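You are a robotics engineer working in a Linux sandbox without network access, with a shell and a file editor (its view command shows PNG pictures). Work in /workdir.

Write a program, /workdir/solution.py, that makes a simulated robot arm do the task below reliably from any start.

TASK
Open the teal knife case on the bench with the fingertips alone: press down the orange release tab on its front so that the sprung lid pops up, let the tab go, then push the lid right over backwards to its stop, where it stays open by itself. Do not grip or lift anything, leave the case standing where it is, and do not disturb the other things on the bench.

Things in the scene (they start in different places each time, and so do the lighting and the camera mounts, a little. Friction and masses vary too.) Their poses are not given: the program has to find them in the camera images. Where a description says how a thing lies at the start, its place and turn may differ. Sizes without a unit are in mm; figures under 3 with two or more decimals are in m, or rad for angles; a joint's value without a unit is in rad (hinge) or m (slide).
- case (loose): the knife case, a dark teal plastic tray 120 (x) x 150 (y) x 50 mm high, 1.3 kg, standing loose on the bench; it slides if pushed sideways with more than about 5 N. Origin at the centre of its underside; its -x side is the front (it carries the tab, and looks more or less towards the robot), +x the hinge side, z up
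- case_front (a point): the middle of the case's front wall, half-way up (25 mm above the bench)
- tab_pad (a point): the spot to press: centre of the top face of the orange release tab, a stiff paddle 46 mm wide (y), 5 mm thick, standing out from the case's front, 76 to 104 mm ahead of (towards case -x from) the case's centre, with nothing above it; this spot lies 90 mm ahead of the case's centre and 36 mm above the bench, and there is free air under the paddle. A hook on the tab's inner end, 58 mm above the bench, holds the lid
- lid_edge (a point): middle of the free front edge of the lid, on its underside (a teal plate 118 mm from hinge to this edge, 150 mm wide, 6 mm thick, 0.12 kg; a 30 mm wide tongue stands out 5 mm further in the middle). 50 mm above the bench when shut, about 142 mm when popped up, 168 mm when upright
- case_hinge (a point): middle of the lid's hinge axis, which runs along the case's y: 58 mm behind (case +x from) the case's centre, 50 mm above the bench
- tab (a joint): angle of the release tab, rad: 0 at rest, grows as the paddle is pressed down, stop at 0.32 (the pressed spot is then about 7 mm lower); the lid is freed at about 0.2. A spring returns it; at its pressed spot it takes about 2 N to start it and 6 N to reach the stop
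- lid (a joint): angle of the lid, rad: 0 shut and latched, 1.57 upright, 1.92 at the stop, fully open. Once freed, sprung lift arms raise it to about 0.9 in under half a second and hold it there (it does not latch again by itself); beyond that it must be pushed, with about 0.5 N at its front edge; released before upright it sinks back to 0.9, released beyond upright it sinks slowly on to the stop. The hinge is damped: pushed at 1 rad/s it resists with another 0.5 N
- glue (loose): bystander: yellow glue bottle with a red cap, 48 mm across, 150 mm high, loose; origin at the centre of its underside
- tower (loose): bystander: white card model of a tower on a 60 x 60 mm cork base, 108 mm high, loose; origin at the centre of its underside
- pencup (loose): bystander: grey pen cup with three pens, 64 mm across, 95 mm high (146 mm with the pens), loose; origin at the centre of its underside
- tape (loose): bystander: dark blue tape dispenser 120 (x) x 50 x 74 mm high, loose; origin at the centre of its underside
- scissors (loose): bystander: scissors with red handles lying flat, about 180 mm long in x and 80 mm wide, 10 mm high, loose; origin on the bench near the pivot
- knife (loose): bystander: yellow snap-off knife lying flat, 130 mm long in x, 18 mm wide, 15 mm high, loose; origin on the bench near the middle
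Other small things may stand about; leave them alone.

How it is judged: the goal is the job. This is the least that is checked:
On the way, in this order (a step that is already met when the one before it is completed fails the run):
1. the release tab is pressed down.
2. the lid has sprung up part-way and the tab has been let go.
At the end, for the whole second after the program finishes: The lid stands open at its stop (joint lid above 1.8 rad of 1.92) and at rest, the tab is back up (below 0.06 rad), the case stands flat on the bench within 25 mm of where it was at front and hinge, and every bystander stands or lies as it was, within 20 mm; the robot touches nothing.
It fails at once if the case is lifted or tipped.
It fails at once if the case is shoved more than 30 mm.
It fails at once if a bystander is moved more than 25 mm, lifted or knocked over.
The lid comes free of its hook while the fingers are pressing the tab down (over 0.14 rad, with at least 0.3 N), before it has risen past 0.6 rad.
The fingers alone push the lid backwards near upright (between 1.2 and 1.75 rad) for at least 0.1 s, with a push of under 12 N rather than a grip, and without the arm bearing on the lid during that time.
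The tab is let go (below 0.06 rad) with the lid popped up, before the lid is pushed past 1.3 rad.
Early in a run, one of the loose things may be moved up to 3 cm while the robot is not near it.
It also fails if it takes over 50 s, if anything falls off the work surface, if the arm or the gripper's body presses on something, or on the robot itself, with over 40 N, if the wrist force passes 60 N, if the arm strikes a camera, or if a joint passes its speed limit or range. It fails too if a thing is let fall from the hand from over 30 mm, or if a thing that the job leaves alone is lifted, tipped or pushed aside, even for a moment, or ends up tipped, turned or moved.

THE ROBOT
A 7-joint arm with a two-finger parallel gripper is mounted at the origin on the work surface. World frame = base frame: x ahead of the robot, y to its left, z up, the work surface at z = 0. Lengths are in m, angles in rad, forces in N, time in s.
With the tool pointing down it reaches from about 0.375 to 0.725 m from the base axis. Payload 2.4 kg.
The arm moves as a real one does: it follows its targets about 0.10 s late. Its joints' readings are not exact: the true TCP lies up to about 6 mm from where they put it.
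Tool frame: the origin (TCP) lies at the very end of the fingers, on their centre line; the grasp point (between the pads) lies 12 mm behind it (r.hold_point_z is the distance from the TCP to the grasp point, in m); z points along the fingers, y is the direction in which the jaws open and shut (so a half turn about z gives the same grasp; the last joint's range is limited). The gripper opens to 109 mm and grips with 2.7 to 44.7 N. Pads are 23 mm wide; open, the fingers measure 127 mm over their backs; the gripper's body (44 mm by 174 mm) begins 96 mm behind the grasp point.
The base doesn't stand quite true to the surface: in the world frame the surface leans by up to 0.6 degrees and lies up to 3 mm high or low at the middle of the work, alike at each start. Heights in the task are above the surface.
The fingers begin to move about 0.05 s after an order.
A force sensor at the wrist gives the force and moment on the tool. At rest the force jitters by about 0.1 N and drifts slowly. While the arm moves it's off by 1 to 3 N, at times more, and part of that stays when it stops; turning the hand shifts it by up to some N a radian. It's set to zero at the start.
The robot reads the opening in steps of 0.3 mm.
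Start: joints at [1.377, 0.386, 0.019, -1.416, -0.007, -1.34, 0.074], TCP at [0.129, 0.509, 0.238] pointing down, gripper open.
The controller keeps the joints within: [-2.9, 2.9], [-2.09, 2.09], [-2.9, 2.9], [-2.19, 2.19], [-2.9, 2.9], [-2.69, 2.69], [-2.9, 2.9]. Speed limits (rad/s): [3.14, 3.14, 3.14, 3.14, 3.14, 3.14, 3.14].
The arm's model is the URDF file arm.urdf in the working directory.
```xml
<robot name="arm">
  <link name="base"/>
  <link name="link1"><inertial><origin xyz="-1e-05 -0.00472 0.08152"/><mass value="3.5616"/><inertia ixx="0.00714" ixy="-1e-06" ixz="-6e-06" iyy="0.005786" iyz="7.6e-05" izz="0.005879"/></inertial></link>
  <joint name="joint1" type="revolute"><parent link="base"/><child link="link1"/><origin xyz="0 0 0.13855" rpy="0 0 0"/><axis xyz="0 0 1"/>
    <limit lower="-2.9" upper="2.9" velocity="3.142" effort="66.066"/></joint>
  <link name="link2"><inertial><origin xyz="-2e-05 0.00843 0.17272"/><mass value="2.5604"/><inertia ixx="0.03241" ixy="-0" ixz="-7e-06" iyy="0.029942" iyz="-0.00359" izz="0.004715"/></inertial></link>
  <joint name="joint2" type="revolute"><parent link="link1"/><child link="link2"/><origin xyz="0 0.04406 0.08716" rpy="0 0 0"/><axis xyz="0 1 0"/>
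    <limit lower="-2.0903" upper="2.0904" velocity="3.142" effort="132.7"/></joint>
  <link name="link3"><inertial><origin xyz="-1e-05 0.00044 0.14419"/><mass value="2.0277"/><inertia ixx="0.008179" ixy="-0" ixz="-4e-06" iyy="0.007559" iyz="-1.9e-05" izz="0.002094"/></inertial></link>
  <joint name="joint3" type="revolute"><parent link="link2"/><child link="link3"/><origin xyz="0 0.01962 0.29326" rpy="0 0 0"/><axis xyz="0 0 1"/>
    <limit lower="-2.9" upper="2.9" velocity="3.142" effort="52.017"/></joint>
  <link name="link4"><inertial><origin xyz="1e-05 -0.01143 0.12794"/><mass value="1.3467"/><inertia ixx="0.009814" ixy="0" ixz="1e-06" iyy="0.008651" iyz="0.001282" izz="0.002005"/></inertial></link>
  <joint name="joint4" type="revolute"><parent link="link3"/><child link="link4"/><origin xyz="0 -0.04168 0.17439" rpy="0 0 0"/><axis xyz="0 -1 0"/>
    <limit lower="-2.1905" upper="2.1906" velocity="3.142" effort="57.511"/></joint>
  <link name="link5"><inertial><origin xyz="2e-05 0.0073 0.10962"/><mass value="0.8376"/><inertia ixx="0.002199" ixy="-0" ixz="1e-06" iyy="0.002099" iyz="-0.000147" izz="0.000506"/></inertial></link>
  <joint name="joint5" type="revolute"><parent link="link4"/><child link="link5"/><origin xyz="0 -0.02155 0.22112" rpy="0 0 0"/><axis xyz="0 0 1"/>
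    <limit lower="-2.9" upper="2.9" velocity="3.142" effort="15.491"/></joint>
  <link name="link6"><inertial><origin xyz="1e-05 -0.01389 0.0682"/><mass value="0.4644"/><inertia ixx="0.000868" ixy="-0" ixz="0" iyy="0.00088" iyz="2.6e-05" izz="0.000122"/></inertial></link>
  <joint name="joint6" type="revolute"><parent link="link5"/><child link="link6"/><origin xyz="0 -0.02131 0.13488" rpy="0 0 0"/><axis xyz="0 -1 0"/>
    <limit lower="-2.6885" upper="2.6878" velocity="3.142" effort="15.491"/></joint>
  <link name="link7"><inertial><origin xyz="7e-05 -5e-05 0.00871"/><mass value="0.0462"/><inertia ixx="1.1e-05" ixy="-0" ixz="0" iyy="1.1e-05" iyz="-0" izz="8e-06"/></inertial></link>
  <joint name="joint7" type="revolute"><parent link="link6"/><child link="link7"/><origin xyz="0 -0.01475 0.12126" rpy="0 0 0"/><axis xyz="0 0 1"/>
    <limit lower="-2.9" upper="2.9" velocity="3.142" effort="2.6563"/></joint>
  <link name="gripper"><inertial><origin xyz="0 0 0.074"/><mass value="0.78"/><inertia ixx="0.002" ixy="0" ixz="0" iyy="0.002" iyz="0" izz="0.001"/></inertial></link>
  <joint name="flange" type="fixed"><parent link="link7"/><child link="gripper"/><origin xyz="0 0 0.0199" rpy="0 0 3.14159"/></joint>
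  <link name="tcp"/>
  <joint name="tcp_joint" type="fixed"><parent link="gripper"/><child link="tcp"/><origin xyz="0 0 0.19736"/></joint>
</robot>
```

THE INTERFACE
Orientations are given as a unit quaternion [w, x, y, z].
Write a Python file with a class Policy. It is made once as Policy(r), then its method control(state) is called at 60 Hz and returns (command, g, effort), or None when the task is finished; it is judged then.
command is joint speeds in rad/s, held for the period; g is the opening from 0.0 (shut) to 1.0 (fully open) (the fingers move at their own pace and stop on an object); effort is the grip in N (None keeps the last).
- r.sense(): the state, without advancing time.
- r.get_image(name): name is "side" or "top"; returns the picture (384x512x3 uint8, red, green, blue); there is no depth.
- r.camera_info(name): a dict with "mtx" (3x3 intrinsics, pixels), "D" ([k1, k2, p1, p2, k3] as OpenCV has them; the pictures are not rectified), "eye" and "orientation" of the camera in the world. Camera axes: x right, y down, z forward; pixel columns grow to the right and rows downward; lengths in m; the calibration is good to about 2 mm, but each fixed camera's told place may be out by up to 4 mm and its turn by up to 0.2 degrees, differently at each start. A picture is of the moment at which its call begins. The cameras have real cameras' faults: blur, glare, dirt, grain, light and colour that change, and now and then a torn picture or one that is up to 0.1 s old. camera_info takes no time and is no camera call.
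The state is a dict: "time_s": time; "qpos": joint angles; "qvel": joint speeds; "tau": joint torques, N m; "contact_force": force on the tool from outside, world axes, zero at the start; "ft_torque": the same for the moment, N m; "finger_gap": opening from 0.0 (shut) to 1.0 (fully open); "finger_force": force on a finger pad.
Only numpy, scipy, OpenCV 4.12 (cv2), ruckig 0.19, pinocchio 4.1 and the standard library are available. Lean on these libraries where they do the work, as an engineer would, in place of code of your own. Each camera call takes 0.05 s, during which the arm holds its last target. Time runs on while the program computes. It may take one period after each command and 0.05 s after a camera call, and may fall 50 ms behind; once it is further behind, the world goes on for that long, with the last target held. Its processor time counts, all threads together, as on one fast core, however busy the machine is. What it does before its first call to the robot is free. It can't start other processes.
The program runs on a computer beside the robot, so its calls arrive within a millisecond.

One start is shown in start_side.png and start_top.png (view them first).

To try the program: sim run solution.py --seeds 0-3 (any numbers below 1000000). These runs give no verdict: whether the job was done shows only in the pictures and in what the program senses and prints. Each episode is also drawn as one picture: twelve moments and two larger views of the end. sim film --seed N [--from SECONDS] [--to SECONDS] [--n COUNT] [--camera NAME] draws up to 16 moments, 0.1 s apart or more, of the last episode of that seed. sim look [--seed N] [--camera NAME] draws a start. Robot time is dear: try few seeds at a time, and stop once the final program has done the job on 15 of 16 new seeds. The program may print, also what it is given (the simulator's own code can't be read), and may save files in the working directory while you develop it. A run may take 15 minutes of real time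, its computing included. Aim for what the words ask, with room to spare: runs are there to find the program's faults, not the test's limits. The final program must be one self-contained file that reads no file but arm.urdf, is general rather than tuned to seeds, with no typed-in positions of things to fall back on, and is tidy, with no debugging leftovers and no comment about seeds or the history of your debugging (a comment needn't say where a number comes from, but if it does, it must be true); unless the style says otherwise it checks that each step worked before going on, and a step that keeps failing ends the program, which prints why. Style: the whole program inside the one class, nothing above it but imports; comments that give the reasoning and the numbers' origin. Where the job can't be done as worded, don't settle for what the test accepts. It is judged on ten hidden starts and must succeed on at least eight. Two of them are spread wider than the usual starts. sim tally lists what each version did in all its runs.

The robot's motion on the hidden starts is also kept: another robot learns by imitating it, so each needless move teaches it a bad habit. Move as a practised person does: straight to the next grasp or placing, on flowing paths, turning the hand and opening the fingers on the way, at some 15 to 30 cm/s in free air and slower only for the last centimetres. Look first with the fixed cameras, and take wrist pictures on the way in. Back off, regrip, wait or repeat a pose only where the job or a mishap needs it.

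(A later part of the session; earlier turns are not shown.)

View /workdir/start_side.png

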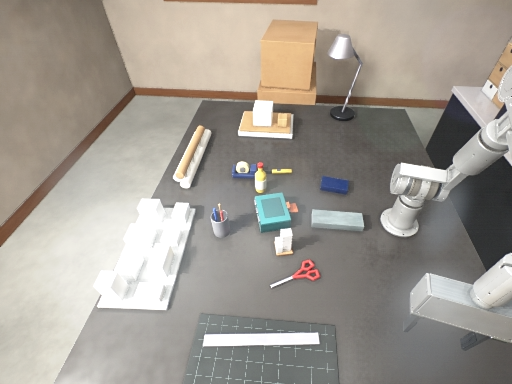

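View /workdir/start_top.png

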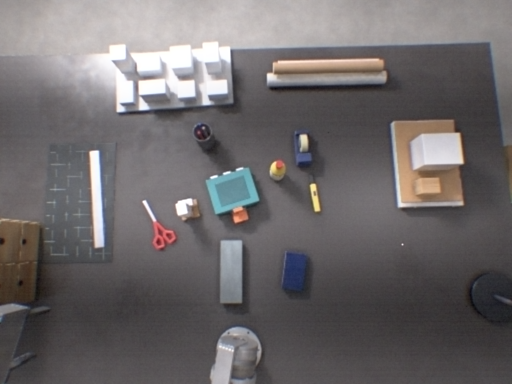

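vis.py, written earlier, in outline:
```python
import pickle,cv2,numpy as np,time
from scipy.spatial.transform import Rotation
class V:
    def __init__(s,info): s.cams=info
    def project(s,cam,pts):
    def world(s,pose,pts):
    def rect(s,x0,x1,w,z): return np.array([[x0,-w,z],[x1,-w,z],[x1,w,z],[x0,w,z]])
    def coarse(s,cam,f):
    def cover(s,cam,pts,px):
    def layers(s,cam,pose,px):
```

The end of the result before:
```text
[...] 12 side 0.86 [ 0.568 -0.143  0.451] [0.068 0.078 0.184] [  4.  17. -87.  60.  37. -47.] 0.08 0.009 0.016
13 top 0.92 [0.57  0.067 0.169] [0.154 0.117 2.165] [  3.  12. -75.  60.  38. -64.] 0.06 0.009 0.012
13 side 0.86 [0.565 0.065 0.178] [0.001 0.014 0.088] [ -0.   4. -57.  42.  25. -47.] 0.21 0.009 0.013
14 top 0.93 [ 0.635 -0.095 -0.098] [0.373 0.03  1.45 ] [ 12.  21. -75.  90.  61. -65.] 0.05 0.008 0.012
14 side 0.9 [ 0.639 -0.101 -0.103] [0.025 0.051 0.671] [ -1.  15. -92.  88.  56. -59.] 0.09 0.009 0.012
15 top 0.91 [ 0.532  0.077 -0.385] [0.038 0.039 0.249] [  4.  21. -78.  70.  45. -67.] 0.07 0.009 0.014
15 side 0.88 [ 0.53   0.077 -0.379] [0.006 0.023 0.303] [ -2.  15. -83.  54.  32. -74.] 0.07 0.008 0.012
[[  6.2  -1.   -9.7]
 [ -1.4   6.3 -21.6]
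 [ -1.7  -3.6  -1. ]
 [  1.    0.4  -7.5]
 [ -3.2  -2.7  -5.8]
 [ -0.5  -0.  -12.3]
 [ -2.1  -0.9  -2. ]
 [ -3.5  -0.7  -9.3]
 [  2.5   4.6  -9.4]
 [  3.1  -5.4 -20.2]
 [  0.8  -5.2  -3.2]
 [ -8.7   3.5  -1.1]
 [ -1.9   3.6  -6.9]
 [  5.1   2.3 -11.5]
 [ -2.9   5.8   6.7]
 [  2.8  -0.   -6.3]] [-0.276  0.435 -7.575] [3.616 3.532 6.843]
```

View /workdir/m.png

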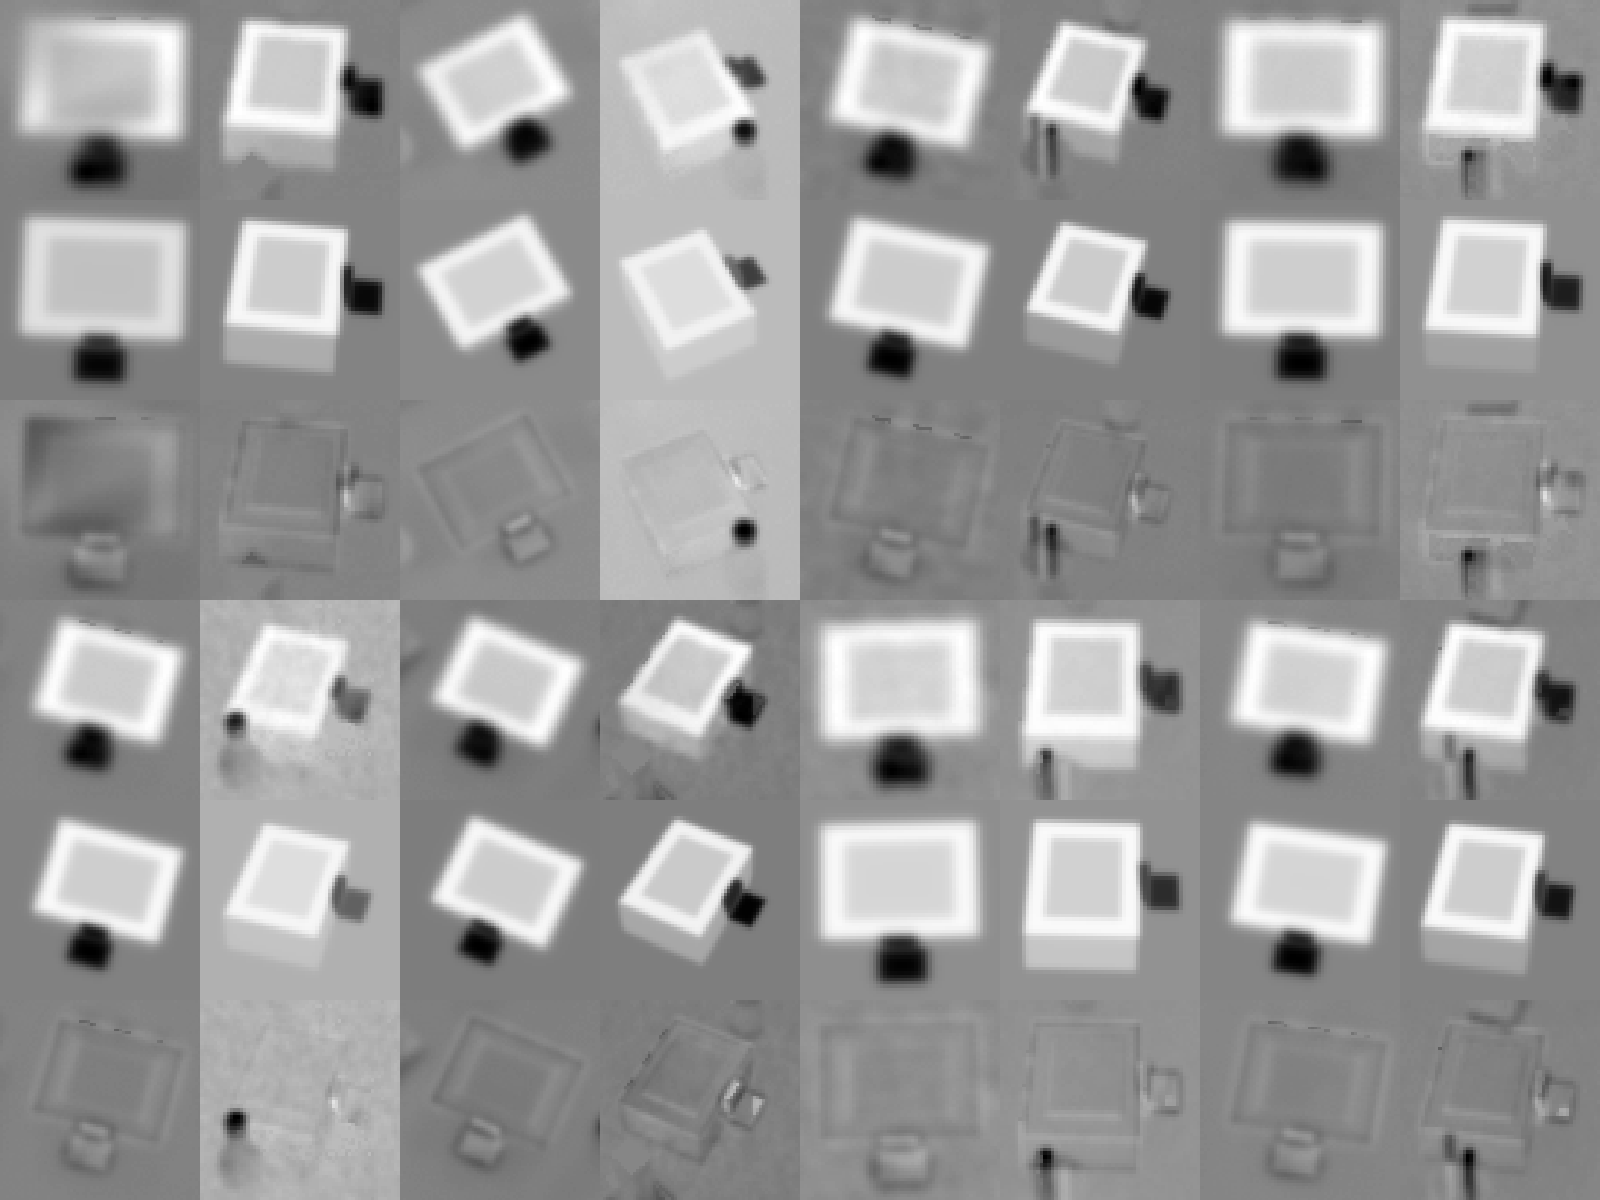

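```bash
cd /workdir; cat > proto.py <<'E'
import numpy as np, cv2, pickle, pinocchio as pin, ruckig
from scipy.spatial.transform import Rotation
from scipy.interpolate import BPoly, CubicSpline
E
sed -n '/^cv2.setNum/,/^if __name__/p' vis.py | head -n -1 >> proto.py
cat >> proto.py <<'E'
DT=1/60
class Policy(V):
    def __init__(s,r):
        s.r=r; s.m=pin.buildModelFromUrdf('arm.urdf'); s.d=s.m.createData(); s.f=s.m.getFrameId('tcp')
        s.cams={n:r.camera_info(n) for n in('top','side')}
        s.log=[];s.pics=[];s.ph='';s.gen=s.run()
    def fk(s,q):
        pin.framesForwardKinematics(s.m,s.d,q);return s.d.oMf[s.f].copy()
    def control(s,st):
        s.st=st
        c=next(s.gen,None)
        s.log.append((st['time_s'],s.ph,s.p.copy(),s.fk(st['qpos']).translation,st['contact_force'],st['ft_torque'],st['qpos'],s.q.copy(),st['finger_gap']))
        if c is None:
            pickle.dump(dict(log=s.log,pics=s.pics,info=s.cams,pose=s.pose),open('/workdir/data/p%.5f.pkl'%s.cams['top']['eye'][0],'wb'));print('p%.5f'%s.cams['top']['eye'][0]);return None
        return c,0.,10.
    def pic(s,n):
        im=s.r.get_image(n);s.pics.append((s.st['time_s'],s.ph,n,im));return im[...,1].astype(np.float32)-im[...,0]
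    def step(s,p,R):
        q=s.q.copy()
        for _ in range(2):
            M=s.fk(q);J=pin.computeFrameJacobian(s.m,s.d,q,s.f,pin.LOCAL_WORLD_ALIGNED);J[:,2]=0
            q+=np.linalg.lstsq(J,np.r_[p-M.translation,pin.log3(R@M.rotation.T)],rcond=None)[0]
        v=np.clip((q-s.q)/DT,-2,2);s.q=s.q+v*DT;s.p=np.array(p);s.R=R
        return v
    def follow(s,pts,vmax,v0=0,v1=0,R1=None):
        l=np.r_[0,np.cumsum(np.linalg.norm(np.diff(pts,axis=0),axis=1))];c=CubicSpline(l,pts)
        i=ruckig.InputParameter(1);i.current_position=[0];i.current_velocity=[v0];i.target_position=[l[-1]];i.target_velocity=[v1];i.max_velocity=[vmax];i.max_acceleration=[.5];i.max_jerk=[3.]
        tr=ruckig.Trajectory(1);ruckig.Ruckig(1).calculate(i,tr);R0=s.R;w=pin.log3(R0.T@(R0 if R1 is None else R1))
        for t in np.arange(DT,tr.duration+DT,DT):
            x=tr.at_time(t)[0][0];u=min(1,x/l[-1]/.85)
            yield s.step(c(x),R0@pin.exp3(w*u*u*(3-2*u)))
    def bez(s,*P): return BPoly(np.array(P)[:,None,:],[0,1])(np.linspace(0,1,60))
    def hold(s,T):
        for _ in range(int(T/DT)): yield np.zeros(7)
    def run(s):
        s.q=s.st['qpos'].copy();M=s.fk(s.q);s.p=M.translation;s.R=M.rotation
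        P=[]
        for n in s.cams:
            f=s.pic(n);P.append(s.fit(n,f,s.coarse(n,f)[1])[0])
        s.pose=pose=np.mean(P,0);print(P,s.R)
        W=lambda x,z:s.world(pose,[x,0,z])
        Rs=[Rotation.from_euler('xz',[np.pi,pose[2]+k]).as_matrix() for k in(0,np.pi)]
        R1=max(Rs,key=lambda R:np.trace(R.T@s.R))
        s.ph='app'
        yield from s.follow(s.bez(s.p,W(-.15,.26),W(-.097,.24),W(-.097,.11)),.28,R1=R1)
        s.pic('side');s.pic('top')
        yield from s.follow(s.bez(s.p,W(-.097,.05)),.2,v1=.02)
        s.ph='press';F=[]
        for k in range(240):
            F.append(s.st['contact_force'][2]);f=F[-1]-np.mean(F[8:18]) if k>18 else 0
            if f>8 or s.p[2]<.015:break
            yield s.step(s.p-[0,0,DT*(.02 if f<1 else .008)],s.R)
        s.ph='hold'
        for k in range(5):
            s.pic('side');yield from s.hold(.07)
        s.pic('top')
        s.ph='rise'
        yield from s.follow(s.bez(s.p,W(-.097,.08),W(-.08,.11),W(-.045,.118)),.2)
        s.pic('side');s.pic('top');s.ph='push'
        yield from s.follow(s.bez(s.p,W(-.015,.135),W(.02,.16),W(.068,.15)),.12)
        s.ph='end';s.pic('side');yield from s.hold(.8)
        yield from s.follow(s.bez(s.p,W(.03,.16),W(.0,.22)),.2)
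        s.pic('side');s.pic('top');yield from s.hold(.1)
E
sim run proto.py --seeds 0-1; ls pics
```

```text
seed 0: ran (12.22 s)
  peaks (forces smoothed over 0.04 s; joint_speed as a share of its limit): {'wrist_N': 10.96, 'joint_speed': 0.28}
  printed:
    [array([ 0.52634151, -0.06114152, -0.04611189]), array([ 0.52002958, -0.0601447 , -0.0365109 ])] [[ 2.45686389e-01  9.69341933e-01 -3.79661607e-03]
     [ 9.69348330e-01 -2.45689974e-01 -5.01490181e-04]
     [-1.41890597e-03 -3.55703414e-03 -9.99992667e-01]]
    p0.33453
seed 1: ran (12.22 s)
  peaks (forces smoothed over 0.04 s; joint_speed as a share of its limit): {'wrist_N': 11.72, 'joint_speed': 0.23}
  printed:
    [array([0.5774542 , 0.06409633, 0.4731644 ]), array([0.57882331, 0.05784835, 0.49461445])] [[ 2.45660793e-01  9.69348443e-01 -3.79091180e-03]
     [ 9.69354835e-01 -2.45664332e-01 -4.90496029e-04]
     [-1.40675338e-03 -3.55424304e-03 -9.99992694e-01]]
    p0.31953
seed 0 drawn, picture: /workdir/pics/film_18_0.png
seed 1 drawn, picture: /workdir/pics/film_18_1.png
2 run
film_18_0.png
film_18_1.png
look_1.png
```

View /workdir/pics/film_18_0.png

```bash
cd /workdir; python3 -c "import matplotlib" ; cat > an.py <<'E'
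import pickle,sys,numpy as np,cv2
from vis import V
np.set_printoptions(precision=2,suppress=True,linewidth=200)
T=[]
for k in sys.argv[1:]:
    d=pickle.load(open(f'data/{k}.pkl','rb'));v=V(d['info']);p=d['pose'];c,n=np.cos(p[2]),np.sin(p[2]);R=np.array([[c,n,0],[-n,c,0],[0,0,1]])
    for i,l in enumerate(d['log']):
        if i%(3 if l[1] in('press',) else 8)==0: print('%.2f'%l[0],l[1],R@(l[2]-[p[0],p[1],0])*1e3,R@(l[3]-[p[0],p[1],0])*1e3,R@l[4],R@l[5]*10,'%.2f'%l[8])
    for t,ph,n,im in d['pics'][2:]:
        u=v.project(n,v.world(p,[0,0,.09])).astype(int)
        T.append(cv2.putText(cv2.resize(im[u[1]-50:u[1]+50,u[0]-50:u[0]+50],(300,300),interpolation=cv2.INTER_CUBIC),'%s %.2f'%(ph,t),(5,15),0,.5,(255,255,0)))
T+=[T[0]*0]*(-len(T)%6)
cv2.imwrite('m.png',np.vstack([np.hstack(T[i:i+6]) for i in range(0,len(T),6)])[...,::-1])
E
python3 an.py p0.33453 p0.31953
```

View /workdir/m.png

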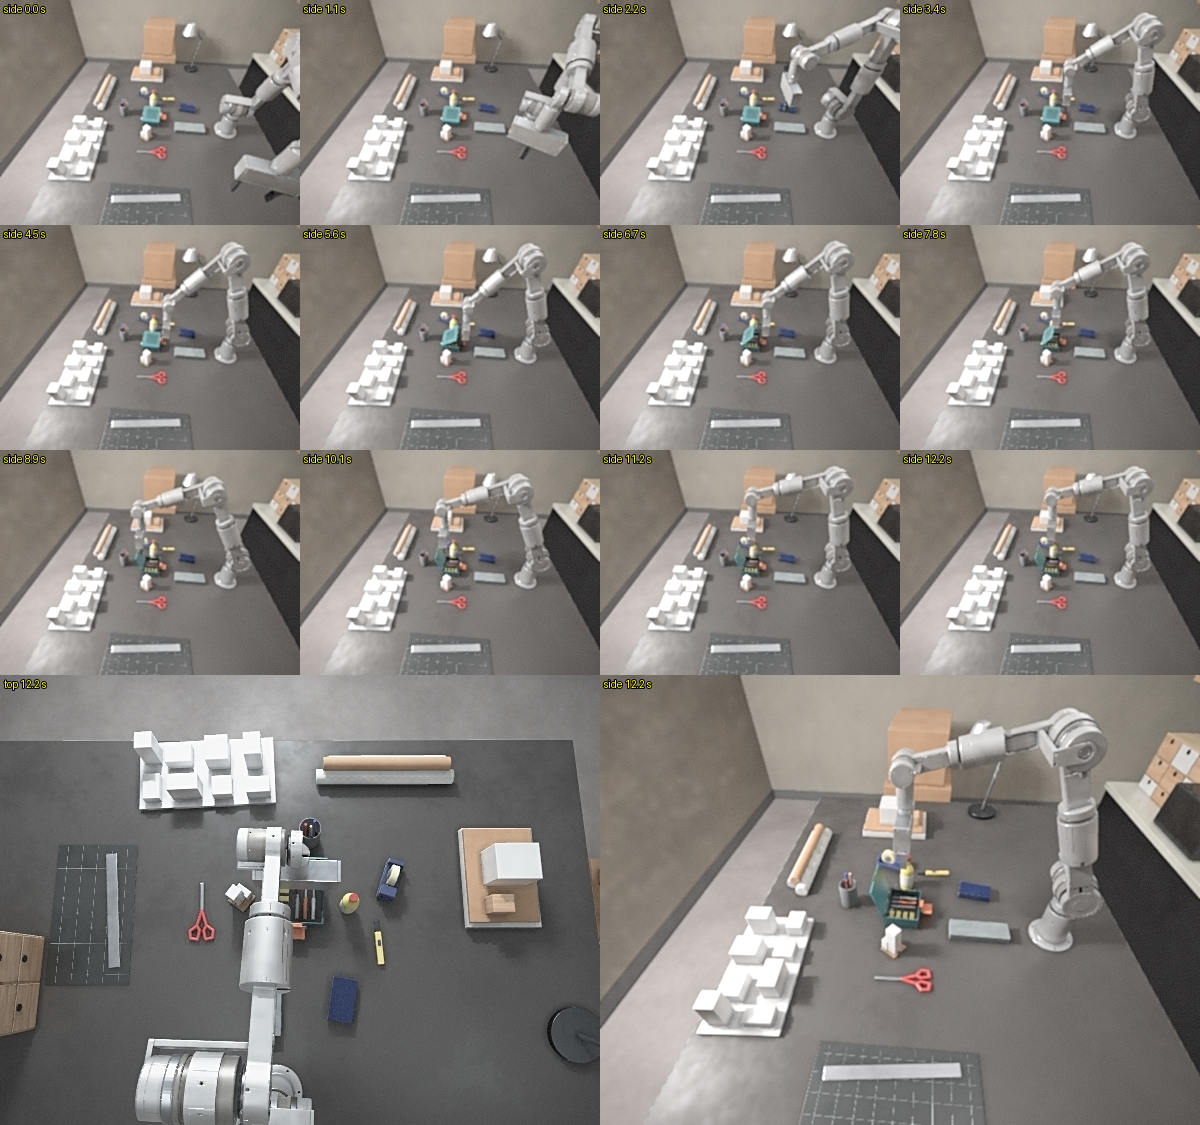

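```text
0.00 app [-419.28  552.64  237.24] [-419.28  552.64  237.24] [0. 0. 0.] [-0.04 -0.03 -0.07] 1.00
0.23 app [-418.54  551.13  237.31] [-419.27  552.63  237.37] [-0.19  0.02 -0.2 ] [ 0.02 -0.14  0.17] 0.94
0.37 app [-414.65  543.14  237.63] [-419.12  550.62  238.14] [-0.46  1.17  0.53] [ 0.32  0.32 -0.02] 0.77
0.50 app [-406.84  527.18  238.28] [-413.34  540.58  238.71] [-0.4   0.63  0.48] [0.26 0.1  0.1 ] 0.59
0.63 app [-395.08  503.27  239.22] [-403.55  522.64  239.63] [-0.97  1.61 -0.79] [0.35 0.23 0.09] 0.41
0.77 app [-379.72  472.27  240.39] [-390.42  496.99  240.8 ] [-2.66 -0.45  2.01] [0.37 0.2  0.18] 0.23
0.90 app [-363.05  438.93  241.56] [-374.31  465.18  242.21] [-1.03 -1.13 -0.55] [ 0.16 -0.03 -0.06] 0.05
1.03 app [-346.22  405.62  242.64] [-357.48  431.75  243.51] [0.68 1.2  1.35] [-0.13 -0.   -0.13] 0.00
1.17 app [-329.23  372.39  243.59] [-340.62  398.34  244.59] [ 1.3  -0.4  -1.14] [-0.11 -0.2   0.02] 0.00
1.30 app [-312.07  339.24  244.37] [-323.65  364.99  245.52] [-1.54 -0.58 -0.51] [-0.14 -0.15  0.01] 0.00
1.43 app [-294.72  306.19  244.96] [-306.52  331.74  246.28] [ 1.6  -1.71 -0.81] [-0.1  -0.05  0.02] 0.00
1.57 app [-277.15  273.25  245.3 ] [-289.19  298.6   246.81] [-0.11 -0.29  0.2 ] [-0.11 -0.35 -0.06] 0.00
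1.70 app [-259.34  240.44  245.3 ] [-271.6   265.59  247.07] [ 1.12 -0.24 -0.19] [-0.24 -0.22 -0.12] 0.00
1.83 app [-241.23  207.8   244.86] [-253.73  232.24  246.98] [ 1.26 -0.27  0.14] [-0.19 -0.42 -0.23] 0.00
1.97 app [-222.78  175.36  243.82] [-235.39  198.2   246.42] [ 3.17 -2.63 -0.32] [-0.56 -0.48 -0.07] 0.00
2.10 app [-203.93  143.19  241.93] [-217.99  164.85  245.27] [ 1.13 -0.98  1.61] [-0.53 -0.66  0.  ] 0.00
2.23 app [-184.59  111.42  238.78] [-201.5   132.29  242.74] [ 1.42 -0.56  0.77] [-0.4  -0.56 -0.13] 0.00
2.37 app [-164.66   80.29  233.59] [-182.46  101.    239.33] [ 0.54 -1.21 -0.44] [-0.46 -0.38 -0.08] 0.00
2.50 app [-144.11   50.41  224.82] [-162.71   70.3   233.6 ] [ 0.59 -1.81 -0.43] [-0.63 -0.46 -0.21] 0.00
2.63 app [-123.53   23.76  209.02] [-141.92   41.58  223.66] [ 1.38 -1.75  0.27] [-0.46 -0.59 -0.06] 0.00
2.77 app [-106.9     6.29  181.78] [-120.62   16.06  205.59] [ 3.41  0.22 -1.09] [-0.73 -0.72 -0.09] 0.00
2.90 app [-99.52   0.93 151.83] [-104.94   -1.03  178.35] [ 2.56 -3.76  0.79] [-1.55 -0.61 -0.24] 0.00
3.03 app [-97.45   0.08 129.27] [-98.37  -2.65 149.85] [ 2.74 -2.03  1.47] [-0.01 -1.1  -0.25] 0.00
3.17 app [-97.03   0.   115.49] [-96.68  -2.62 129.16] [ 0.94 -1.8  -1.1 ] [-0.52 -0.64 -0.04] 0.00
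3.30 app [-97.     0.   110.37] [-96.4   -3.78 116.96] [ 1.75 -2.04 -0.52] [-0.72 -0.44 -0.04] 0.00
3.53 app [-97.     0.   109.98] [-96.21  -3.54 111.77] [ 1.69 -1.44 -0.31] [-0.62 -0.53 -0.17] 0.00
3.67 app [-97.     0.   107.69] [-96.09  -2.93 111.16] [ 1.4  -1.74 -0.07] [-0.44 -0.37 -0.21] 0.00
3.80 app [-97.    0.   97.7] [-95.93  -2.36 107.04] [ 1.93 -1.99  0.83] [-0.55 -0.38 -0.23] 0.00
3.93 app [-97.   0.  81.] [-95.91  -2.03  95.09] [ 0.85 -1.12 -0.7 ] [-0.47 -0.5  -0.2 ] 0.00
4.07 app [-97.     0.    64.15] [-96.09  -1.92  77.98] [ 1.68 -2.28  1.44] [-0.7  -0.38 -0.16] 0.00
4.20 app [-97.     0.    53.79] [-96.37  -1.88  62.25] [ 2.31 -2.47  0.4 ] [-0.74 -0.64 -0.27] 0.00
4.33 app [-97.     0.    49.98] [-96.3   -1.89  53.65] [ 1.18 -1.69 -0.29] [-0.85 -0.46 -0.38] 0.00
4.35 press [-97.     0.    49.64] [-96.27  -1.89  53.07] [ 1.58 -2.09 -0.72] [-0.73 -0.58 -0.19] 0.00
4.40 press [-97.     0.    48.64] [-96.16  -1.88  51.71] [ 0.96 -1.46 -0.07] [-0.63 -0.63 -0.15] 0.00
4.45 press [-97.     0.    47.64] [-96.04  -1.9   50.64] [ 1.76 -1.32 -0.45] [-0.6  -0.56 -0.13] 0.00
4.50 press [-97.     0.    46.64] [-95.98  -1.88  49.65] [ 1.67 -1.61 -0.18] [-0.77 -0.61 -0.06] 0.00
4.55 press [-97.     0.    45.64] [-95.94  -1.88  48.68] [ 1.95 -1.17 -0.21] [-0.68 -0.35 -0.29] 0.00
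4.60 press [-97.     0.    44.64] [-95.92  -1.89  47.69] [ 1.83 -1.42  0.  ] [-0.59 -0.42  0.02] 0.00
4.65 press [-97.     0.    43.64] [-95.95  -1.89  46.68] [ 1.8  -1.64 -0.14] [-0.7  -0.52 -0.1 ] 0.00
4.70 press [-97.     0.    42.64] [-95.96  -1.89  45.67] [ 1.31 -2.06  0.17] [-0.52 -0.47 -0.14] 0.00
4.75 press [-97.     0.    41.64] [-95.96  -1.87  44.65] [ 1.33 -2.2   0.46] [-0.63 -0.53 -0.32] 0.00
4.80 press [-97.     0.    40.64] [-95.97  -1.87  43.65] [ 1.39 -1.87 -0.31] [-0.55 -0.51 -0.2 ] 0.00
4.85 press [-97.     0.    39.64] [-96.    -1.88  42.62] [ 1.66 -2.11 -0.22] [-0.53 -0.35 -0.05] 0.00
4.90 press [-97.     0.    38.64] [-95.96  -1.9   41.63] [ 1.82 -1.9   0.15] [-0.54 -0.45 -0.21] 0.00
4.95 press [-97.     0.    38.24] [-96.07  -1.9   40.84] [ 1.6  -1.25  3.36] [-0.08 -0.43 -0.22] 0.00
5.00 press [-97.     0.    37.84] [-96.12  -1.9   40.18] [ 1.6  -1.63  3.86] [-0.33 -0.37 -0.02] 0.00
5.05 press [-97.     0.    37.44] [-96.18  -1.9   39.68] [ 1.26 -1.59  4.19] [-0.32 -0.69 -0.15] 0.00
5.10 press [-97.     0.    37.04] [-96.19  -1.91  39.26] [ 1.04 -1.45  4.24] [-0.13 -0.63 -0.07] 0.00
5.15 press [-97.     0.    36.64] [-96.19  -1.92  38.82] [ 0.66 -1.68  4.53] [-0.35 -0.26 -0.27] 0.00
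5.20 press [-97.     0.    36.24] [-96.19  -1.93  38.38] [ 1.03 -1.91  5.04] [-0.05 -0.15 -0.12] 0.00
5.25 press [-97.     0.    35.84] [-96.17  -1.92  37.97] [ 0.98 -2.09  6.02] [-0.38 -0.08 -0.26] 0.00
5.30 press [-97.     0.    35.44] [-96.17  -1.92  37.6 ] [ 1.2  -1.57  6.01] [-0.12  0.05 -0.36] 0.00
5.35 press [-97.     0.    35.04] [-96.15  -1.93  37.23] [ 1.05 -1.26  6.85] [-0.09  0.09 -0.23] 0.00
5.40 press [-97.     0.    34.64] [-96.13  -1.93  36.87] [ 0.64 -1.09  6.45] [-0.02  0.17 -0.1 ] 0.00
5.45 press [-97.     0.    34.24] [-96.08  -1.94  36.52] [ 0.75 -1.44  7.29] [-0.26  0.1  -0.08] 0.00
5.50 press [-97.     0.    33.84] [-96.03  -1.93  36.17] [ 0.53 -1.61  7.39] [-0.02  0.06  0.02] 0.00
5.58 hold [-97.     0.    33.84] [-95.97  -1.97  35.77] [ 0.21 -1.28 10.56] [ 0.11  1.1  -0.12] 0.00
5.82 hold [-97.     0.    33.84] [-95.95  -1.96  35.74] [ 0.05 -1.25 10.86] [-0.02  2.    0.08] 0.00
6.05 hold [-97.     0.    33.84] [-95.96  -1.94  35.74] [-0.14 -1.45 10.91] [ 0.02  1.84 -0.15] 0.00
6.23 rise [-97.    -0.    34.34] [-95.96  -1.94  35.74] [-0.17 -1.35 10.92] [-0.07  1.75 -0.24] 0.00
6.37 rise [-96.89  -0.    40.04] [-96.01  -1.93  35.83] [ 1.13 -1.67  8.4 ] [-0.29 -0.88 -0.18] 0.00
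6.50 rise [-95.73   0.    54.44] [-96.23  -1.94  41.66] [ 2.54 -1.91 -0.55] [-0.41 -2.94 -0.2 ] 0.00
6.63 rise [-90.59   0.    76.45] [-97.8   -1.93  57.1 ] [ 1.06 -1.84 -0.57] [-0.73 -0.56 -0.21] 0.00
6.77 rise [-78.09   0.    98.61] [-90.72  -2.02  79.6 ] [ 1.12 -2.13 -0.54] [-0.71 -0.23 -0.17] 0.00
6.90 rise [-61.44  -0.   111.97] [-76.37  -2.11 100.27] [ 0.64 -1.64  1.61] [-0.31 -0.38 -0.22] 0.00
7.03 rise [-49.48   0.   116.83] [-58.68  -2.2  113.12] [ 3.13 -2.76  1.  ] [-0.6  -1.13 -0.2 ] 0.00
7.17 rise [-45.23  -0.   117.95] [-48.67  -2.2  117.33] [ 1.9  -0.78  1.36] [-0.54 -0.51 -0.29] 0.00
7.40 push [-44.95  -0.   118.03] [-44.82  -2.05 118.74] [ 1.54 -1.66  0.13] [-0.76 -0.53  0.01] 0.00
7.53 push [-42.33  -0.   119.53] [-44.4   -2.   119.14] [ 1.59 -1.46 -0.29] [-0.69 -0.43 -0.01] 0.00
7.67 push [-32.92  -0.   125.  ] [-40.93  -1.97 121.59] [ 0.47 -1.54 -1.08] [-0.55 -0.28 -0.2 ] 0.00
7.80 push [-19.33  -0.   132.74] [-30.04  -1.97 127.82] [ 0.83 -0.8   0.14] [-0.63  1.28 -0.2 ] 0.00
7.93 push [ -5.06  -0.   139.97] [-17.15  -2.02 135.53] [-0.85  0.24  2.94] [-0.57  3.17 -0.41] 0.00
8.07 push [  9.77  -0.   145.95] [ -2.28  -2.03 142.58] [-0.39 -0.67  1.3 ] [-1.01  1.8  -0.25] 0.00
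8.20 push [ 25.19  -0.   150.17] [ 12.89  -2.01 148.06] [-0.1  -1.51  0.11] [-1.62  0.44 -0.36] 0.00
8.33 push [ 41.05  -0.   152.16] [ 28.33  -1.84 151.67] [ 1.33 -3.55  0.45] [-0.98  0.36 -0.23] 0.00
8.47 push [ 56.36  -0.   151.79] [ 44.25  -1.8  153.17] [ 0.14 -2.15 -0.24] [-0.8   0.17 -0.27] 0.00
8.60 push [ 65.89   0.   150.42] [ 58.49  -1.85 152.35] [ 1.79 -2.4  -0.76] [-1.03 -0.12 -0.3 ] 0.00
8.73 push [ 67.99   0.   150.  ] [ 67.73  -1.92 151.18] [ 2.91 -1.49  0.39] [-0.54 -0.89 -0.13] 0.00
8.92 end [ 68.   0. 150.] [ 68.9   -2.02 151.31] [ 1.39 -1.64  0.06] [-0.78 -0.4  -0.13] 0.00
9.05 end [ 68.   0. 150.] [ 68.76  -2.08 151.32] [ 1.39 -1.84 -0.06] [-0.58 -0.5  -0.16] 0.00
9.18 end [ 68.   0. 150.] [ 68.66  -2.11 151.32] [ 1.4  -1.71 -0.  ] [-0.72 -0.38 -0.16] 0.00
9.32 end [ 68.   0. 150.] [ 68.62  -2.14 151.35] [ 1.49 -1.7  -0.14] [-0.6  -0.49 -0.25] 0.00
9.45 end [ 68.   0. 150.] [ 68.6   -2.12 151.35] [ 1.51 -1.66 -0.07] [-0.5  -0.51 -0.07] 0.00
9.58 end [ 68.   0. 150.] [ 68.58  -2.13 151.23] [ 1.52 -1.72 -0.04] [-0.62 -0.41 -0.27] 0.00
9.72 end [ 67.52   0.   150.13] [ 68.58  -2.12 151.19] [ 1.39 -1.74 -0.04] [-0.66 -0.42 -0.24] 0.00
9.85 end [ 62.09  -0.   151.88] [ 68.27  -2.13 150.93] [ 2.14 -1.74  0.35] [-0.71 -1.03 -0.13] 0.00
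9.98 end [ 49.19   0.   158.32] [ 60.5   -2.02 152.58] [ 0.59 -0.78 -1.  ] [-0.64 -0.87 -0.17] 0.00
10.12 end [ 32.03   0.   172.47] [ 46.34  -1.92 161.54] [ 2.99 -1.76 -1.67] [-0.52 -0.83 -0.14] 0.00
10.25 end [ 16.68   0.   191.4 ] [ 29.46  -1.58 177.73] [-0.51 -1.08 -0.16] [-0.57 -0.33 -0.25] 0.00
10.38 end [  6.39   0.   207.95] [ 14.3   -1.39 196.82] [ 1.34 -1.74 -0.51] [-0.58 -0.53 -0.15] 0.00
10.52 end [  1.29  -0.   217.46] [  5.42  -1.54 211.88] [ 1.53 -2.23  0.57] [-0.72 -0.14 -0.15] 0.00
10.65 end [  0.02   0.   219.96] [  0.5   -1.85 218.92] [ 1.86 -2.16  0.76] [-0.54 -0.25 -0.15] 0.00
10.88 end [  0.   0. 220.] [ -0.53  -2.19 220.38] [ 1.53 -1.72  0.27] [-0.7  -0.41 -0.23] 0.00
0.00 app [-190.9   606.3   237.23] [-190.9   606.3   237.23] [0. 0. 0.] [-0.01 -0.17  0.05] 1.00
0.23 app [-190.79  604.62  237.3 ] [-190.9   606.31  237.35] [ 0.19 -0.22 -0.15] [0.03 0.08 0.18] 0.94
0.37 app [-190.19  595.75  237.63] [-191.63  604.73  238.15] [-0.56  0.53  0.17] [0.34 0.2  0.19] 0.77
0.50 app [-188.96  578.03  238.28] [-189.85  592.9   238.75] [0.51 1.7  0.75] [ 0.35 -0.01  0.09] 0.59
0.63 app [-187.05  551.45  239.23] [-187.54  572.29  239.66] [-0.48  0.88 -1.34] [0.22 0.26 0.02] 0.41
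0.77 app [-184.46  516.95  240.41] [-185.05  543.49  240.83] [ 0.61  1.25 -1.01] [0.16 0.05 0.11] 0.23
0.90 app [-181.52  479.79  241.61] [-182.01  507.78  242.25] [ 0.07  0.69 -0.11] [ 0.22 -0.   -0.01] 0.05
1.03 app [-178.39  442.6   242.7 ] [-178.99  470.41  243.54] [-1.77 -0.28  1.77] [-0.11 -0.04  0.04] 0.00
1.17 app [-175.06  405.43  243.65] [-175.93  433.13  244.64] [-2.59  0.05 -2.34] [-0.05  0.12  0.11] 0.00
1.30 app [-171.5   368.28  244.44] [-172.7   395.86  245.56] [-0.94  0.46  2.28] [0.03 0.12 0.09] 0.00
1.43 app [-167.68  331.14  245.02] [-169.24  358.64  246.32] [ 3.68  0.18 -2.25] [-0.06  0.18  0.04] 0.00
1.57 app [-163.58  294.04  245.32] [-165.56  321.45  246.84] [-0.38  1.3  -0.61] [-0.09  0.1   0.05] 0.00
1.70 app [-159.12  256.97  245.25] [-161.6   284.34  247.06] [-2.35  0.05 -0.75] [0.05 0.15 0.09] 0.00
1.83 app [-154.26  219.96  244.68] [-157.33  247.33  246.97] [0.43 1.01 2.92] [ 0.01 -0.19 -0.01] 0.00
1.97 app [-148.9   183.04  243.42] [-155.29  210.23  246.11] [-0.16  1.93  0.69] [0.22 0.06 0.1 ] 0.00
2.10 app [-142.91  146.26  241.12] [-150.34  173.8   244.74] [-0.69  0.74 -0.33] [ 0.01  0.17 -0.01] 0.00
2.23 app [-136.1   109.77  237.19] [-144.3   137.32  242.22] [ 2.2  -0.2  -0.97] [-0.07  0.22 -0.05] 0.00
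2.37 app [-128.16   73.94  230.45] [-137.32  101.16  237.89] [0.37 0.58 1.1 ] [-0.13  0.24  0.04] 0.00
2.50 app [-118.69   40.07  218.18] [-129.12   65.74  230.3 ] [0.64 0.72 0.65] [0.05 0.3  0.06] 0.00
2.63 app [-108.09   13.41  194.96] [-119.62   31.49  216.11] [-0.26  0.23  1.61] [-0.01  0.18 -0.06] 0.00
2.77 app [-100.7     2.37  163.54] [-110.39    4.4   191.24] [-2.08  0.23  1.51] [-0.53  0.33 -0.06] 0.00
2.90 app [-97.87   0.26 137.48] [-101.24   -2.46  161.15] [-1.    0.92 -0.16] [-0.18 -0.37 -0.05] 0.00
3.03 app [-97.11   0.01 120.07] [-98.77  -3.85 136.97] [-0.63 -0.41 -0.48] [0.08 0.13 0.01] 0.00
3.17 app [-97.     0.   111.52] [-98.48  -4.67 121.29] [-0.75  0.92 -0.13] [ 0.46 -0.07 -0.06] 0.00
3.30 app [-97.   0. 110.] [-98.4   -4.8  113.65] [-1.1   0.2  -0.49] [-0.46  0.15 -0.25] 0.00
3.53 app [-97.    -0.   109.21] [-97.35  -3.16 111.6 ] [-1.46  0.71  0.04] [-0.01  0.05  0.15] 0.00
3.67 app [-97.    -0.   102.48] [-96.99  -2.68 109.51] [-1.16  0.69 -0.2 ] [ 0.09 -0.05 -0.05] 0.00
3.80 app [-97.    -0.    87.66] [-96.8   -2.4  100.63] [-0.23 -0.3   0.53] [0.18 0.01 0.03] 0.00
3.93 app [-97.    -0.    70.04] [-96.86  -2.25  84.66] [-2.41  1.22 -2.31] [-0.08 -0.   -0.12] 0.00
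4.07 app [-97.    -0.    56.66] [-97.09  -2.1   67.54] [-0.33  0.98  0.04] [ 0.07 -0.15  0.18] 0.00
4.20 app [-97.    -0.    51.03] [-97.19  -2.08  55.98] [-1.22  0.05 -0.26] [-0.08  0.26  0.  ] 0.00
4.30 press [-97.    -0.    48.98] [-97.01  -2.16  52.18] [-0.53  0.27 -0.15] [ 0.09  0.13 -0.15] 0.00
4.35 press [-97.    -0.    47.98] [-96.89  -2.2   51.07] [-0.8   0.2   0.44] [-0.08  0.05  0.07] 0.00
4.40 press [-97.    -0.    46.98] [-96.81  -2.25  50.11] [-1.03  0.61  0.6 ] [0.16 0.15 0.01] 0.00
4.45 press [-97.    -0.    45.98] [-96.78  -2.24  49.13] [-1.16  0.38  0.3 ] [-0.29  0.12 -0.  ] 0.00
4.50 press [-97.    -0.    44.98] [-96.79  -2.26  48.13] [-0.76  0.56  0.5 ] [-0.03 -0.01  0.02] 0.00
4.55 press [-97.    -0.    43.98] [-96.79  -2.27  47.14] [-0.37 -0.    0.37] [0.08 0.5  0.08] 0.00
4.60 press [-97.    -0.    42.98] [-96.81  -2.26  46.13] [-0.57 -0.1   0.34] [-0.02  0.2   0.06] 0.00
4.65 press [-97.    -0.    41.98] [-96.81  -2.25  45.11] [-0.73 -0.37  0.33] [-0.08  0.14 -0.09] 0.00
4.70 press [-97.    -0.    40.98] [-96.83  -2.25  44.11] [-0.93 -0.29 -0.32] [0.07 0.07 0.11] 0.00
4.75 press [-97.    -0.    39.98] [-96.84  -2.23  43.07] [-0.6   0.36  0.29] [ 0.14  0.06 -0.03] 0.00
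4.80 press [-97.    -0.    38.98] [-96.84  -2.24  42.06] [-0.84  0.37  0.38] [-0.05 -0.12  0.11] 0.00
4.85 press [-97.    -0.    38.18] [-96.86  -2.26  41.12] [-0.53  0.51  2.63] [ 0.39 -0.28  0.24] 0.00
4.90 press [-97.    -0.    37.78] [-96.94  -2.24  40.47] [-1.02  0.52  3.57] [ 0.39 -0.16  0.09] 0.00
4.95 press [-97.    -0.    37.38] [-97.01  -2.26  39.86] [-1.39  0.24  3.76] [ 0.18 -0.07  0.09] 0.00
5.00 press [-97.    -0.    36.98] [-97.03  -2.25  39.38] [-1.37  0.22  4.4 ] [ 0.28 -0.15 -0.24] 0.00
5.05 press [-97.    -0.    36.58] [-97.03  -2.26  38.97] [-1.35  0.48  4.49] [0.23 0.06 0.03] 0.00
5.10 press [-97.    -0.    36.18] [-97.04  -2.26  38.53] [-1.05  0.66  4.58] [0.23 0.1  0.07] 0.00
5.15 press [-97.    -0.    35.78] [-97.02  -2.25  38.07] [-1.24  0.32  5.39] [ 0.16  0.09 -0.05] 0.00
5.20 press [-97.    -0.    35.38] [-97.    -2.26  37.64] [-1.39  0.63  5.65] [0.18 0.44 0.13] 0.00
5.25 press [-97.    -0.    34.98] [-96.99  -2.27  37.25] [-1.33  0.77  5.48] [ 0.56  0.63 -0.06] 0.00
5.30 press [-97.    -0.    34.58] [-96.96  -2.27  36.88] [-1.49  0.43  6.3 ] [ 0.49  0.42 -0.03] 0.00
5.35 press [-97.    -0.    34.18] [-96.93  -2.28  36.52] [-1.59  0.46  6.49] [ 0.62  0.52 -0.05] 0.00
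5.40 press [-97.    -0.    33.78] [-96.91  -2.32  36.18] [-1.66  0.57  6.55] [0.82 0.46 0.14] 0.00
5.45 press [-97.    -0.    33.38] [-96.85  -2.31  35.81] [-1.41  0.65  6.95] [ 0.94  0.33 -0.01] 0.00
5.50 press [-97.    -0.    32.98] [-96.81  -2.32  35.48] [-1.58  0.6   7.42] [0.91 0.42 0.15] 0.00
5.58 hold [-97.    -0.    32.98] [-96.77  -2.34  35.27] [-2.27  1.37 11.39] [1.97 2.04 0.04] 0.00
5.82 hold [-97.    -0.    32.98] [-96.76  -2.33  35.24] [-2.54  1.31 11.66] [2.   2.43 0.14] 0.00
6.05 hold [-97.    -0.    32.98] [-96.76  -2.34  35.25] [-2.48  1.41 11.71] [ 2.01  2.27 -0.04] 0.00
6.23 rise [-97.     0.    33.48] [-96.76  -2.34  35.25] [-2.47  1.3  11.6 ] [2.01 2.39 0.29] 0.00
6.37 rise [-96.9   -0.    39.18] [-96.82  -2.31  35.29] [-1.3   0.64 10.28] [ 0.67 -0.56  0.11] 0.00
6.50 rise [-95.77   0.    53.57] [-97.06  -2.24  40.47] [ 0.84 -0.67  0.79] [-0.71 -3.92  0.14] 0.00
6.63 rise [-90.79   0.    75.65] [-98.58  -1.06  55.83] [-1.11 -0.37 -0.14] [ 0.02  0.15 -0.09] 0.00
6.77 rise [-78.49  -0.    98.07] [-91.63  -1.35  78.56] [-1.86 -0.07  0.46] [-0.    0.23 -0.  ] 0.00
6.90 rise [-61.84   0.   111.75] [-77.45  -1.64  99.69] [-1.08  0.13 -1.16] [-0.07  0.16  0.09] 0.00
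7.03 rise [-49.69   0.   116.76] [-59.73  -2.2  113.12] [ 0.62 -0.12  0.31] [-0.36 -0.95 -0.05] 0.00
7.17 rise [-45.26  -0.   117.94] [-49.06  -0.97 117.44] [-0.67  1.31 -0.09] [ 0.03  0.03 -0.09] 0.00
7.40 push [-44.95  -0.   118.03] [-45.12  -1.1  118.81] [-1.13  0.05  0.06] [0.01 0.17 0.11] 0.00
7.53 push [-42.33   0.   119.53] [-45.29  -2.48 119.21] [-1.25  0.32 -0.27] [-0.01  0.12 -0.06] 0.00
7.67 push [-32.92  -0.   125.  ] [-42.21  -3.22 121.7 ] [-2.43 -1.39 -0.26] [-0.38  0.5   0.03] 0.00
7.80 push [-19.33  -0.   132.74] [-31.06  -3.26 127.93] [-2.14  0.35  1.46] [ 0.21  0.26 -0.01] 0.00
7.93 push [ -5.06   0.   139.97] [-18.47  -3.31 135.74] [-3.76 -0.08  3.11] [ 0.57  4.18 -0.03] 0.00
8.07 push [  9.77   0.   145.95] [ -3.48  -3.4  142.78] [-2.57  2.61  1.16] [ 0.07  2.27 -0.05] 0.00
8.20 push [ 25.19  -0.   150.17] [ 11.75  -3.38 148.34] [-0.8   1.39 -0.34] [-0.37  1.38  0.04] 0.00
8.33 push [ 41.05   0.   152.16] [ 27.29  -3.35 151.92] [-2.26  0.13 -0.05] [-0.66  0.96 -0.08] 0.00
8.47 push [ 56.36  -0.   151.79] [ 43.16  -3.34 153.31] [-0.96 -0.16 -0.99] [-0.62  0.76 -0.15] 0.00
8.60 push [ 65.89   0.   150.42] [ 57.52  -3.35 152.6 ] [-0.96  1.35 -0.44] [-0.68  0.39 -0.1 ] 0.00
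8.73 push [ 67.99   0.   150.  ] [ 66.68  -3.25 151.22] [ 0.02 -0.17 -0.47] [-0.01 -0.57  0.23] 0.00
8.92 end [ 68.   0. 150.] [ 68.04  -2.44 151.35] [-1.19  0.59 -0.03] [ 0.08  0.28 -0.03] 0.00
9.05 end [ 68.   0. 150.] [ 67.96  -2.38 151.4 ] [-0.9   0.3  -0.06] [-0.17 -0.07  0.  ] 0.00
9.18 end [ 68.   0. 150.] [ 67.84  -2.48 151.39] [-0.91  0.2   0.13] [-0.14  0.15  0.04] 0.00
9.32 end [ 68.   0. 150.] [ 67.87  -2.35 151.39] [-0.98  0.45 -0.04] [ 0.04  0.18 -0.08] 0.00
9.45 end [ 68.   0. 150.] [ 67.86  -2.28 151.4 ] [-1.03  0.37  0.14] [ 0.04 -0.02  0.21] 0.00
9.58 end [ 68.   0. 150.] [ 67.85  -2.25 151.4 ] [-1.05  0.37  0.05] [-0.17  0.14 -0.13] 0.00
9.72 end [ 67.52   0.   150.13] [ 67.83  -2.26 151.3 ] [-0.85  0.22  0.05] [ 0.06  0.04 -0.13] 0.00
9.85 end [ 62.09  -0.   151.88] [ 67.58  -2.22 150.94] [-0.39 -0.02  0.56] [-0.25 -0.4  -0.09] 0.00
9.98 end [ 49.19   0.   158.32] [ 60.28  -0.59 152.19] [-0.05  0.58 -0.89] [-0.23 -0.14  0.  ] 0.00
10.12 end [ 32.03   0.   172.47] [ 46.58   1.04 161.31] [-0.59 -0.34  0.85] [ 0.23  0.07 -0.14] 0.00
10.25 end [ 16.68   0.   191.4 ] [ 29.58  -0.24 177.42] [-0.3   0.05  1.19] [-0.03  0.06 -0.  ] 0.00
10.38 end [  6.39  -0.   207.95] [ 13.63  -2.26 196.56] [-0.45 -0.59  0.3 ] [0.01 0.07 0.02] 0.00
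10.52 end [  1.29   0.   217.46] [  4.59  -2.67 211.89] [-1.2  -1.3  -0.21] [-0.07  0.26 -0.01] 0.00
10.65 end [  0.02   0.   219.96] [ -0.07  -2.4  219.16] [-0.98  0.04 -0.08] [0.18 0.31 0.02] 0.00
10.88 end [  0.   0. 220.] [ -1.19  -2.24 220.5 ] [-0.74  0.08  0.04] [-0.1   0.09 -0.19] 0.00
Traceback (most recent call last):
  File "<string>", line 1, in <module>
    import matplotlib
ModuleNotFoundError: No module named 'matplotlib'
```

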